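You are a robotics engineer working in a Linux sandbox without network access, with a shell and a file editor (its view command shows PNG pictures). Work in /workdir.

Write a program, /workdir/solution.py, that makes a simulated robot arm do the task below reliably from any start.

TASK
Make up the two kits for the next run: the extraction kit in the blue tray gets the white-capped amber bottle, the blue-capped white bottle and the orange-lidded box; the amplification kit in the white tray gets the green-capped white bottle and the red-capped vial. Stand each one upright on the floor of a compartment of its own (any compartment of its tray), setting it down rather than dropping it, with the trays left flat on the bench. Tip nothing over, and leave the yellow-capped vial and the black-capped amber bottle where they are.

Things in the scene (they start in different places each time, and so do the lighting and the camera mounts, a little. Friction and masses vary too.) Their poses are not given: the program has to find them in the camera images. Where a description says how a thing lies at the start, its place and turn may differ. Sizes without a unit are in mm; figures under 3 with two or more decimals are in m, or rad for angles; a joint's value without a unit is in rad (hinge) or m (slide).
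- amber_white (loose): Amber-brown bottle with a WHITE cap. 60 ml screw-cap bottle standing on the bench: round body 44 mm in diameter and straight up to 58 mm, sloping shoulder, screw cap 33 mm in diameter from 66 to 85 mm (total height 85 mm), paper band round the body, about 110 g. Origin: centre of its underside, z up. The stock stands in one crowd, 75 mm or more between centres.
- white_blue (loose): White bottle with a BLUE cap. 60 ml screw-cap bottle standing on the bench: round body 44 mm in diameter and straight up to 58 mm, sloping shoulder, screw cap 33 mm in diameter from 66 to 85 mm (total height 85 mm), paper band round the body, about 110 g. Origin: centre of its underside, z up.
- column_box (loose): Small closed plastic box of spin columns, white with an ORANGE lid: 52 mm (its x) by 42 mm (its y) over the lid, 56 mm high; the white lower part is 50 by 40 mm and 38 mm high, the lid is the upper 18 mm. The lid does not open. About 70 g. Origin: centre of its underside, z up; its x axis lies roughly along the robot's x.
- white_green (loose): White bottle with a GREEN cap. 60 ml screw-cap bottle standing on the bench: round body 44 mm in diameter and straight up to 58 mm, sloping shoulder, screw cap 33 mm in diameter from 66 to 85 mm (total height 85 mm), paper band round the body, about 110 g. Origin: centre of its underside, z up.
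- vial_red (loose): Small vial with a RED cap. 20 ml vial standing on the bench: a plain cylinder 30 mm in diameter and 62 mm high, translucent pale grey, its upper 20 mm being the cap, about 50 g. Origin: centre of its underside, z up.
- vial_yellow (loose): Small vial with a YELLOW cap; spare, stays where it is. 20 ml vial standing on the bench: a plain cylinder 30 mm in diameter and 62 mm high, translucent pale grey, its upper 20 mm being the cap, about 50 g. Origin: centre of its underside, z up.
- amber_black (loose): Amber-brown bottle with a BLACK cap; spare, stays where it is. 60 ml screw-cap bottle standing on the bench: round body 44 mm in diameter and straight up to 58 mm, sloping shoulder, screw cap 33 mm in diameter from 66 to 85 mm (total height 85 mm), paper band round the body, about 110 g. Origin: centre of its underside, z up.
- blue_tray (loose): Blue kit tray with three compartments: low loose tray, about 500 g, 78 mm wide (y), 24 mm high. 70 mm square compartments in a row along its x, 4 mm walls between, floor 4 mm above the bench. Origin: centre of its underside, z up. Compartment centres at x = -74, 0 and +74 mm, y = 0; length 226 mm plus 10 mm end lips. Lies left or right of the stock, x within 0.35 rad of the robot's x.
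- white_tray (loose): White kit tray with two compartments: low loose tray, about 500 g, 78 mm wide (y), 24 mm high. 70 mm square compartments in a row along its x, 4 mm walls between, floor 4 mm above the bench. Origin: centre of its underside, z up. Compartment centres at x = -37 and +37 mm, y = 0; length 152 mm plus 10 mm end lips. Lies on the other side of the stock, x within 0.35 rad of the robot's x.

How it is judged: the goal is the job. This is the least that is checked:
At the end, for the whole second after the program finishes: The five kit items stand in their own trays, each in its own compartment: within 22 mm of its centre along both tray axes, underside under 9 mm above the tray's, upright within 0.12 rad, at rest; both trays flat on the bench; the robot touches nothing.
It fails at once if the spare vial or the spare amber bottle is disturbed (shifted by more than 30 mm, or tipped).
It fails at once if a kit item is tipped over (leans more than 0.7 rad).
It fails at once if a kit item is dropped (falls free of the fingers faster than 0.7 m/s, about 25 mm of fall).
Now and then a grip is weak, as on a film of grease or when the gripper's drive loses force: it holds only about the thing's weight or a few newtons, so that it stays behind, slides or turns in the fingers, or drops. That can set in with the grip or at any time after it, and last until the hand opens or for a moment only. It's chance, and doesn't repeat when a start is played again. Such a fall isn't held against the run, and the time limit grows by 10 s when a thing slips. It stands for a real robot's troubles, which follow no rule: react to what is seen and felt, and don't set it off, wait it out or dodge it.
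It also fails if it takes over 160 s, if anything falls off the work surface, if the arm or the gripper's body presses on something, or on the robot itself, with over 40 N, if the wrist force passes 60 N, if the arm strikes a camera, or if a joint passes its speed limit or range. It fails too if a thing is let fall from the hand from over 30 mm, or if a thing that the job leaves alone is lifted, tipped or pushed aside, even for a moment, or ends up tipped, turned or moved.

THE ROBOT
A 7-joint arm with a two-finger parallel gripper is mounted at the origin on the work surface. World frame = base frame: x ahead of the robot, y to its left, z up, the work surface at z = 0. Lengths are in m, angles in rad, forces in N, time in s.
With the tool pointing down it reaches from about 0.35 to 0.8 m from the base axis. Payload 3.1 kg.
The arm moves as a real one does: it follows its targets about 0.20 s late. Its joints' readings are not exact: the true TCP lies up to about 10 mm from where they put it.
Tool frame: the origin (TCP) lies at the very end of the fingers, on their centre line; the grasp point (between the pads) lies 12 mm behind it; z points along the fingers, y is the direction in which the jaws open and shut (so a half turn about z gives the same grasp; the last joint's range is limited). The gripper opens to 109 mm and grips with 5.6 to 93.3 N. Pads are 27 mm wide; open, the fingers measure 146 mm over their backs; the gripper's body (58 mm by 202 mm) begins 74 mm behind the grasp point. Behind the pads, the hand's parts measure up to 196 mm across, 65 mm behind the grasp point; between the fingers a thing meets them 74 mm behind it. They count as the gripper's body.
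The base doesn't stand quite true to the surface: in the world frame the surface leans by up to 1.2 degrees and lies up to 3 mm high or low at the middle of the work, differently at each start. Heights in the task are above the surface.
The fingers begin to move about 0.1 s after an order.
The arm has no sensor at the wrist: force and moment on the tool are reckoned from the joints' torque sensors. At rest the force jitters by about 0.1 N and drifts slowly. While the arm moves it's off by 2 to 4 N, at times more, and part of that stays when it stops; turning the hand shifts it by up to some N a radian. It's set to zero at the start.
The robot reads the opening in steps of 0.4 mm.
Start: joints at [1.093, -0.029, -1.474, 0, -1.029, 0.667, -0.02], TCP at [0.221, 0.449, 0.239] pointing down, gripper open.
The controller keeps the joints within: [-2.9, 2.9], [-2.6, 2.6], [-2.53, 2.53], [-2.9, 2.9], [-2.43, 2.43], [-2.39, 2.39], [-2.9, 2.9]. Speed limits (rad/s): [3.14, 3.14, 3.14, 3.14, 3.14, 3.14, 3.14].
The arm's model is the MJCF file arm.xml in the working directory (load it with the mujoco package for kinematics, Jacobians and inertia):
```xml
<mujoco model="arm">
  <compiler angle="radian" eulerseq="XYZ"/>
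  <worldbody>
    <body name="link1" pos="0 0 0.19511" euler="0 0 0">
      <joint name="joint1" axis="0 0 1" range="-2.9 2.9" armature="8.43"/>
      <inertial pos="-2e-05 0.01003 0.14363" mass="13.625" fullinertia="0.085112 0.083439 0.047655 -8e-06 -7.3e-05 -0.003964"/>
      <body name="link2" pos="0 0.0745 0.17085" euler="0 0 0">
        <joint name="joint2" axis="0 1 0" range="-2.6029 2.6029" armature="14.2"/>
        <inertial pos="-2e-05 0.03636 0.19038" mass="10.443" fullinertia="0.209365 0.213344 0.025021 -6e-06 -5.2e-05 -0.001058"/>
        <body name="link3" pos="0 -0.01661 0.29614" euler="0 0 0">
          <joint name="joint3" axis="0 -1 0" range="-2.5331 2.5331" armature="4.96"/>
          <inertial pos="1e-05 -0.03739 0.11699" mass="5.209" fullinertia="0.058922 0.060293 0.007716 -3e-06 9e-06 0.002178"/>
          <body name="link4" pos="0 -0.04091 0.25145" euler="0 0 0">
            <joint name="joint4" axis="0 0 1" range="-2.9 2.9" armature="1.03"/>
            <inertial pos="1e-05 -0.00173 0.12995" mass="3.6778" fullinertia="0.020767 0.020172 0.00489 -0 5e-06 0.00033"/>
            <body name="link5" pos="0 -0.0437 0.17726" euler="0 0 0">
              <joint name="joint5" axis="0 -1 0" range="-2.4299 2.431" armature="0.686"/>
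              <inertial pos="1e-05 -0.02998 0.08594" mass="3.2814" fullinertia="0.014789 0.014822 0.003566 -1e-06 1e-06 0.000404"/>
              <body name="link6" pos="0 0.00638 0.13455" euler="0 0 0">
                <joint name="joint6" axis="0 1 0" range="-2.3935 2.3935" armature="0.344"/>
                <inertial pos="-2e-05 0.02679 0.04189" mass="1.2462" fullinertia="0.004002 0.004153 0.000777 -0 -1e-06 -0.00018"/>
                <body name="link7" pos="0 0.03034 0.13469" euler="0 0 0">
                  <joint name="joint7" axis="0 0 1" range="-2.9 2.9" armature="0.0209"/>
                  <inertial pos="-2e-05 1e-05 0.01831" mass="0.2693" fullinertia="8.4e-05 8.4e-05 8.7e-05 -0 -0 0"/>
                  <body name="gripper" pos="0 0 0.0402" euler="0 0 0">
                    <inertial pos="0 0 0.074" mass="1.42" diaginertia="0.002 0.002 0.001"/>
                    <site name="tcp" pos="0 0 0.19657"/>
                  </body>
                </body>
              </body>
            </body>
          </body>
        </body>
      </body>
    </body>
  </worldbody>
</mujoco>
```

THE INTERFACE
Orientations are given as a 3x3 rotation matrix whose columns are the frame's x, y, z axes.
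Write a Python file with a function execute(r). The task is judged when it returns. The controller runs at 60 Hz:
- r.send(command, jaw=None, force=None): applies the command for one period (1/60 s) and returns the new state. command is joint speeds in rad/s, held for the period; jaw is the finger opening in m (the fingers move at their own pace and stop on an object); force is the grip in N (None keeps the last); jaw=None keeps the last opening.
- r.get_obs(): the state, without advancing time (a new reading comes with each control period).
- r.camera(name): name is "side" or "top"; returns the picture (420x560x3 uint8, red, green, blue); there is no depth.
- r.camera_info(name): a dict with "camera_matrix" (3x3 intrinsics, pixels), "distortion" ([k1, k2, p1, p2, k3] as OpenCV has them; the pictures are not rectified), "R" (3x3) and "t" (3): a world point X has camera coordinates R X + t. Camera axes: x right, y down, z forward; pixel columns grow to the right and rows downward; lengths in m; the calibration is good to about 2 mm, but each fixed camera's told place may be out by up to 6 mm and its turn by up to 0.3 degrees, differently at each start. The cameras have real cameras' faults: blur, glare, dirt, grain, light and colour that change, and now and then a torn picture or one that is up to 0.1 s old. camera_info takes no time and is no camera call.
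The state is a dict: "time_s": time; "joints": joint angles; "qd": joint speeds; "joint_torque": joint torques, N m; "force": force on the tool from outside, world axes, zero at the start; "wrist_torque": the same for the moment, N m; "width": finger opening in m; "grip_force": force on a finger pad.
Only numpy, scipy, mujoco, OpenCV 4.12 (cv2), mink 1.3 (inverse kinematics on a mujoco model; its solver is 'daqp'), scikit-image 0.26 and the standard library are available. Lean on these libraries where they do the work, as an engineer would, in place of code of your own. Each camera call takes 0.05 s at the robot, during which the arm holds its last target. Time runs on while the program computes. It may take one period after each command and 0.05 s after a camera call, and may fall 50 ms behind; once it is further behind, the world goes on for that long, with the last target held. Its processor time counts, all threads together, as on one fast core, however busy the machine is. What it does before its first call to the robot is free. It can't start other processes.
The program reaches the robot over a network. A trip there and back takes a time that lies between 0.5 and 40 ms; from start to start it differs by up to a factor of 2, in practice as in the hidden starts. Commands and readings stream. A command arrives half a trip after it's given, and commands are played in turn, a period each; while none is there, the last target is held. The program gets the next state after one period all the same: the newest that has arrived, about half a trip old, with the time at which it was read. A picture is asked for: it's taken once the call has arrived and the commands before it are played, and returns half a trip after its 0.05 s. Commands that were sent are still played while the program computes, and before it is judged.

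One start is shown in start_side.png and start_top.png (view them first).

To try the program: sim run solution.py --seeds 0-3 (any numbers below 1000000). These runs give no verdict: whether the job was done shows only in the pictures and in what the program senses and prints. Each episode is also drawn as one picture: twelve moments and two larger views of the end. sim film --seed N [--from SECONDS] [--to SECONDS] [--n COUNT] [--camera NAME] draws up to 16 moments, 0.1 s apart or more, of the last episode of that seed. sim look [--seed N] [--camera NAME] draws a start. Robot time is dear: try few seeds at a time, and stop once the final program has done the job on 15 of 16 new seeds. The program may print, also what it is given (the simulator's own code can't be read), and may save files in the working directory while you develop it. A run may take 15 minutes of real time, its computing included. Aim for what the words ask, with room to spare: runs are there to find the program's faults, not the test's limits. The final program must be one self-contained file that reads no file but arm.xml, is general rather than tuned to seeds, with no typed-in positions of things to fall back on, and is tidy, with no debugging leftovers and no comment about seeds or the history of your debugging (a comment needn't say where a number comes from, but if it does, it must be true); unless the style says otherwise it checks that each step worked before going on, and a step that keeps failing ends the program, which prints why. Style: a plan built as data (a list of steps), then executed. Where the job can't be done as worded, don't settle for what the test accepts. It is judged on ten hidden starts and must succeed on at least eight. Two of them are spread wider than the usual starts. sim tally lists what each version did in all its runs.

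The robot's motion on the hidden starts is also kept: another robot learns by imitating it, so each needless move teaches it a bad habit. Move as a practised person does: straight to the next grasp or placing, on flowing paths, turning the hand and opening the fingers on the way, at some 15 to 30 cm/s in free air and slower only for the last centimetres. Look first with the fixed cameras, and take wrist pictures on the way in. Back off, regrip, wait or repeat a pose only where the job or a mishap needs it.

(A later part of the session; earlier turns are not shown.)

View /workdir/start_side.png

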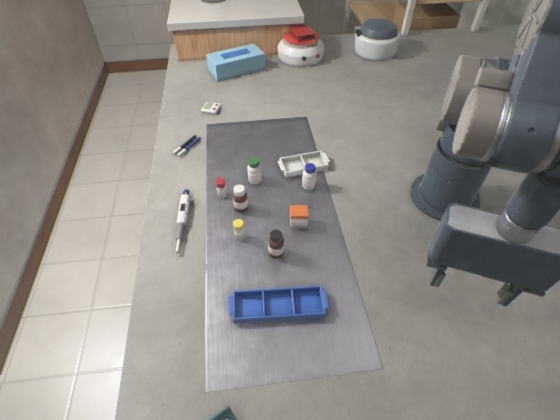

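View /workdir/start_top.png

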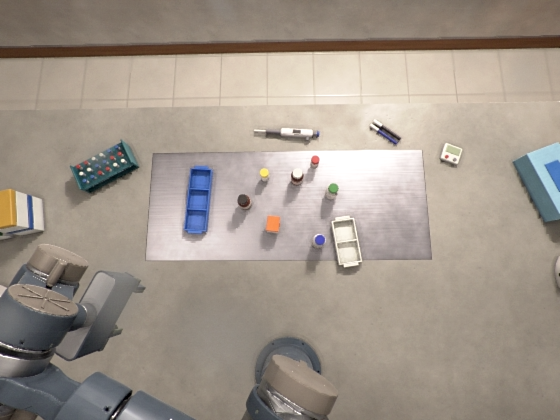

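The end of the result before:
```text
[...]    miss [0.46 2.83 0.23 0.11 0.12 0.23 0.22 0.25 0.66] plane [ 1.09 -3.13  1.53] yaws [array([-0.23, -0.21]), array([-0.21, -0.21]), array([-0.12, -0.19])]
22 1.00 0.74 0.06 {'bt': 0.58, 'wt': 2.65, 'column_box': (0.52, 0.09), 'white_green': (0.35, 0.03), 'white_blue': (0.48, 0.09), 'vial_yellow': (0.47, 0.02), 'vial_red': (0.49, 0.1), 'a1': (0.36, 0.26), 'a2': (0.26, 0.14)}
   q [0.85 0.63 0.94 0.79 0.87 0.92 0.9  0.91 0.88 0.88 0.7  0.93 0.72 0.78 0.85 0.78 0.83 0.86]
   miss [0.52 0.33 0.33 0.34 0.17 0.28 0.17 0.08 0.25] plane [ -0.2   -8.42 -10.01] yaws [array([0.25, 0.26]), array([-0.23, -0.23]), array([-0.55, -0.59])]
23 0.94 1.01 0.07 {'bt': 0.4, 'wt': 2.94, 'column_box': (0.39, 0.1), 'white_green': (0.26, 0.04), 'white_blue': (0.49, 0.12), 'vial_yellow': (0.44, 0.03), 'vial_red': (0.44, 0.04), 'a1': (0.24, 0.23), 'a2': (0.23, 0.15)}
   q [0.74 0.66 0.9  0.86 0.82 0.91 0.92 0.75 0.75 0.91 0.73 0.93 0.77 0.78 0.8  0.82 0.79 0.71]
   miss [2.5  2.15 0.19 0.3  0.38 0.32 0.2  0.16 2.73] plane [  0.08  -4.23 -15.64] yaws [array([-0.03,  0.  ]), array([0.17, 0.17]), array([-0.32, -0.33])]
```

View /workdir/pics/f00.png

View /workdir/pics/f10.png

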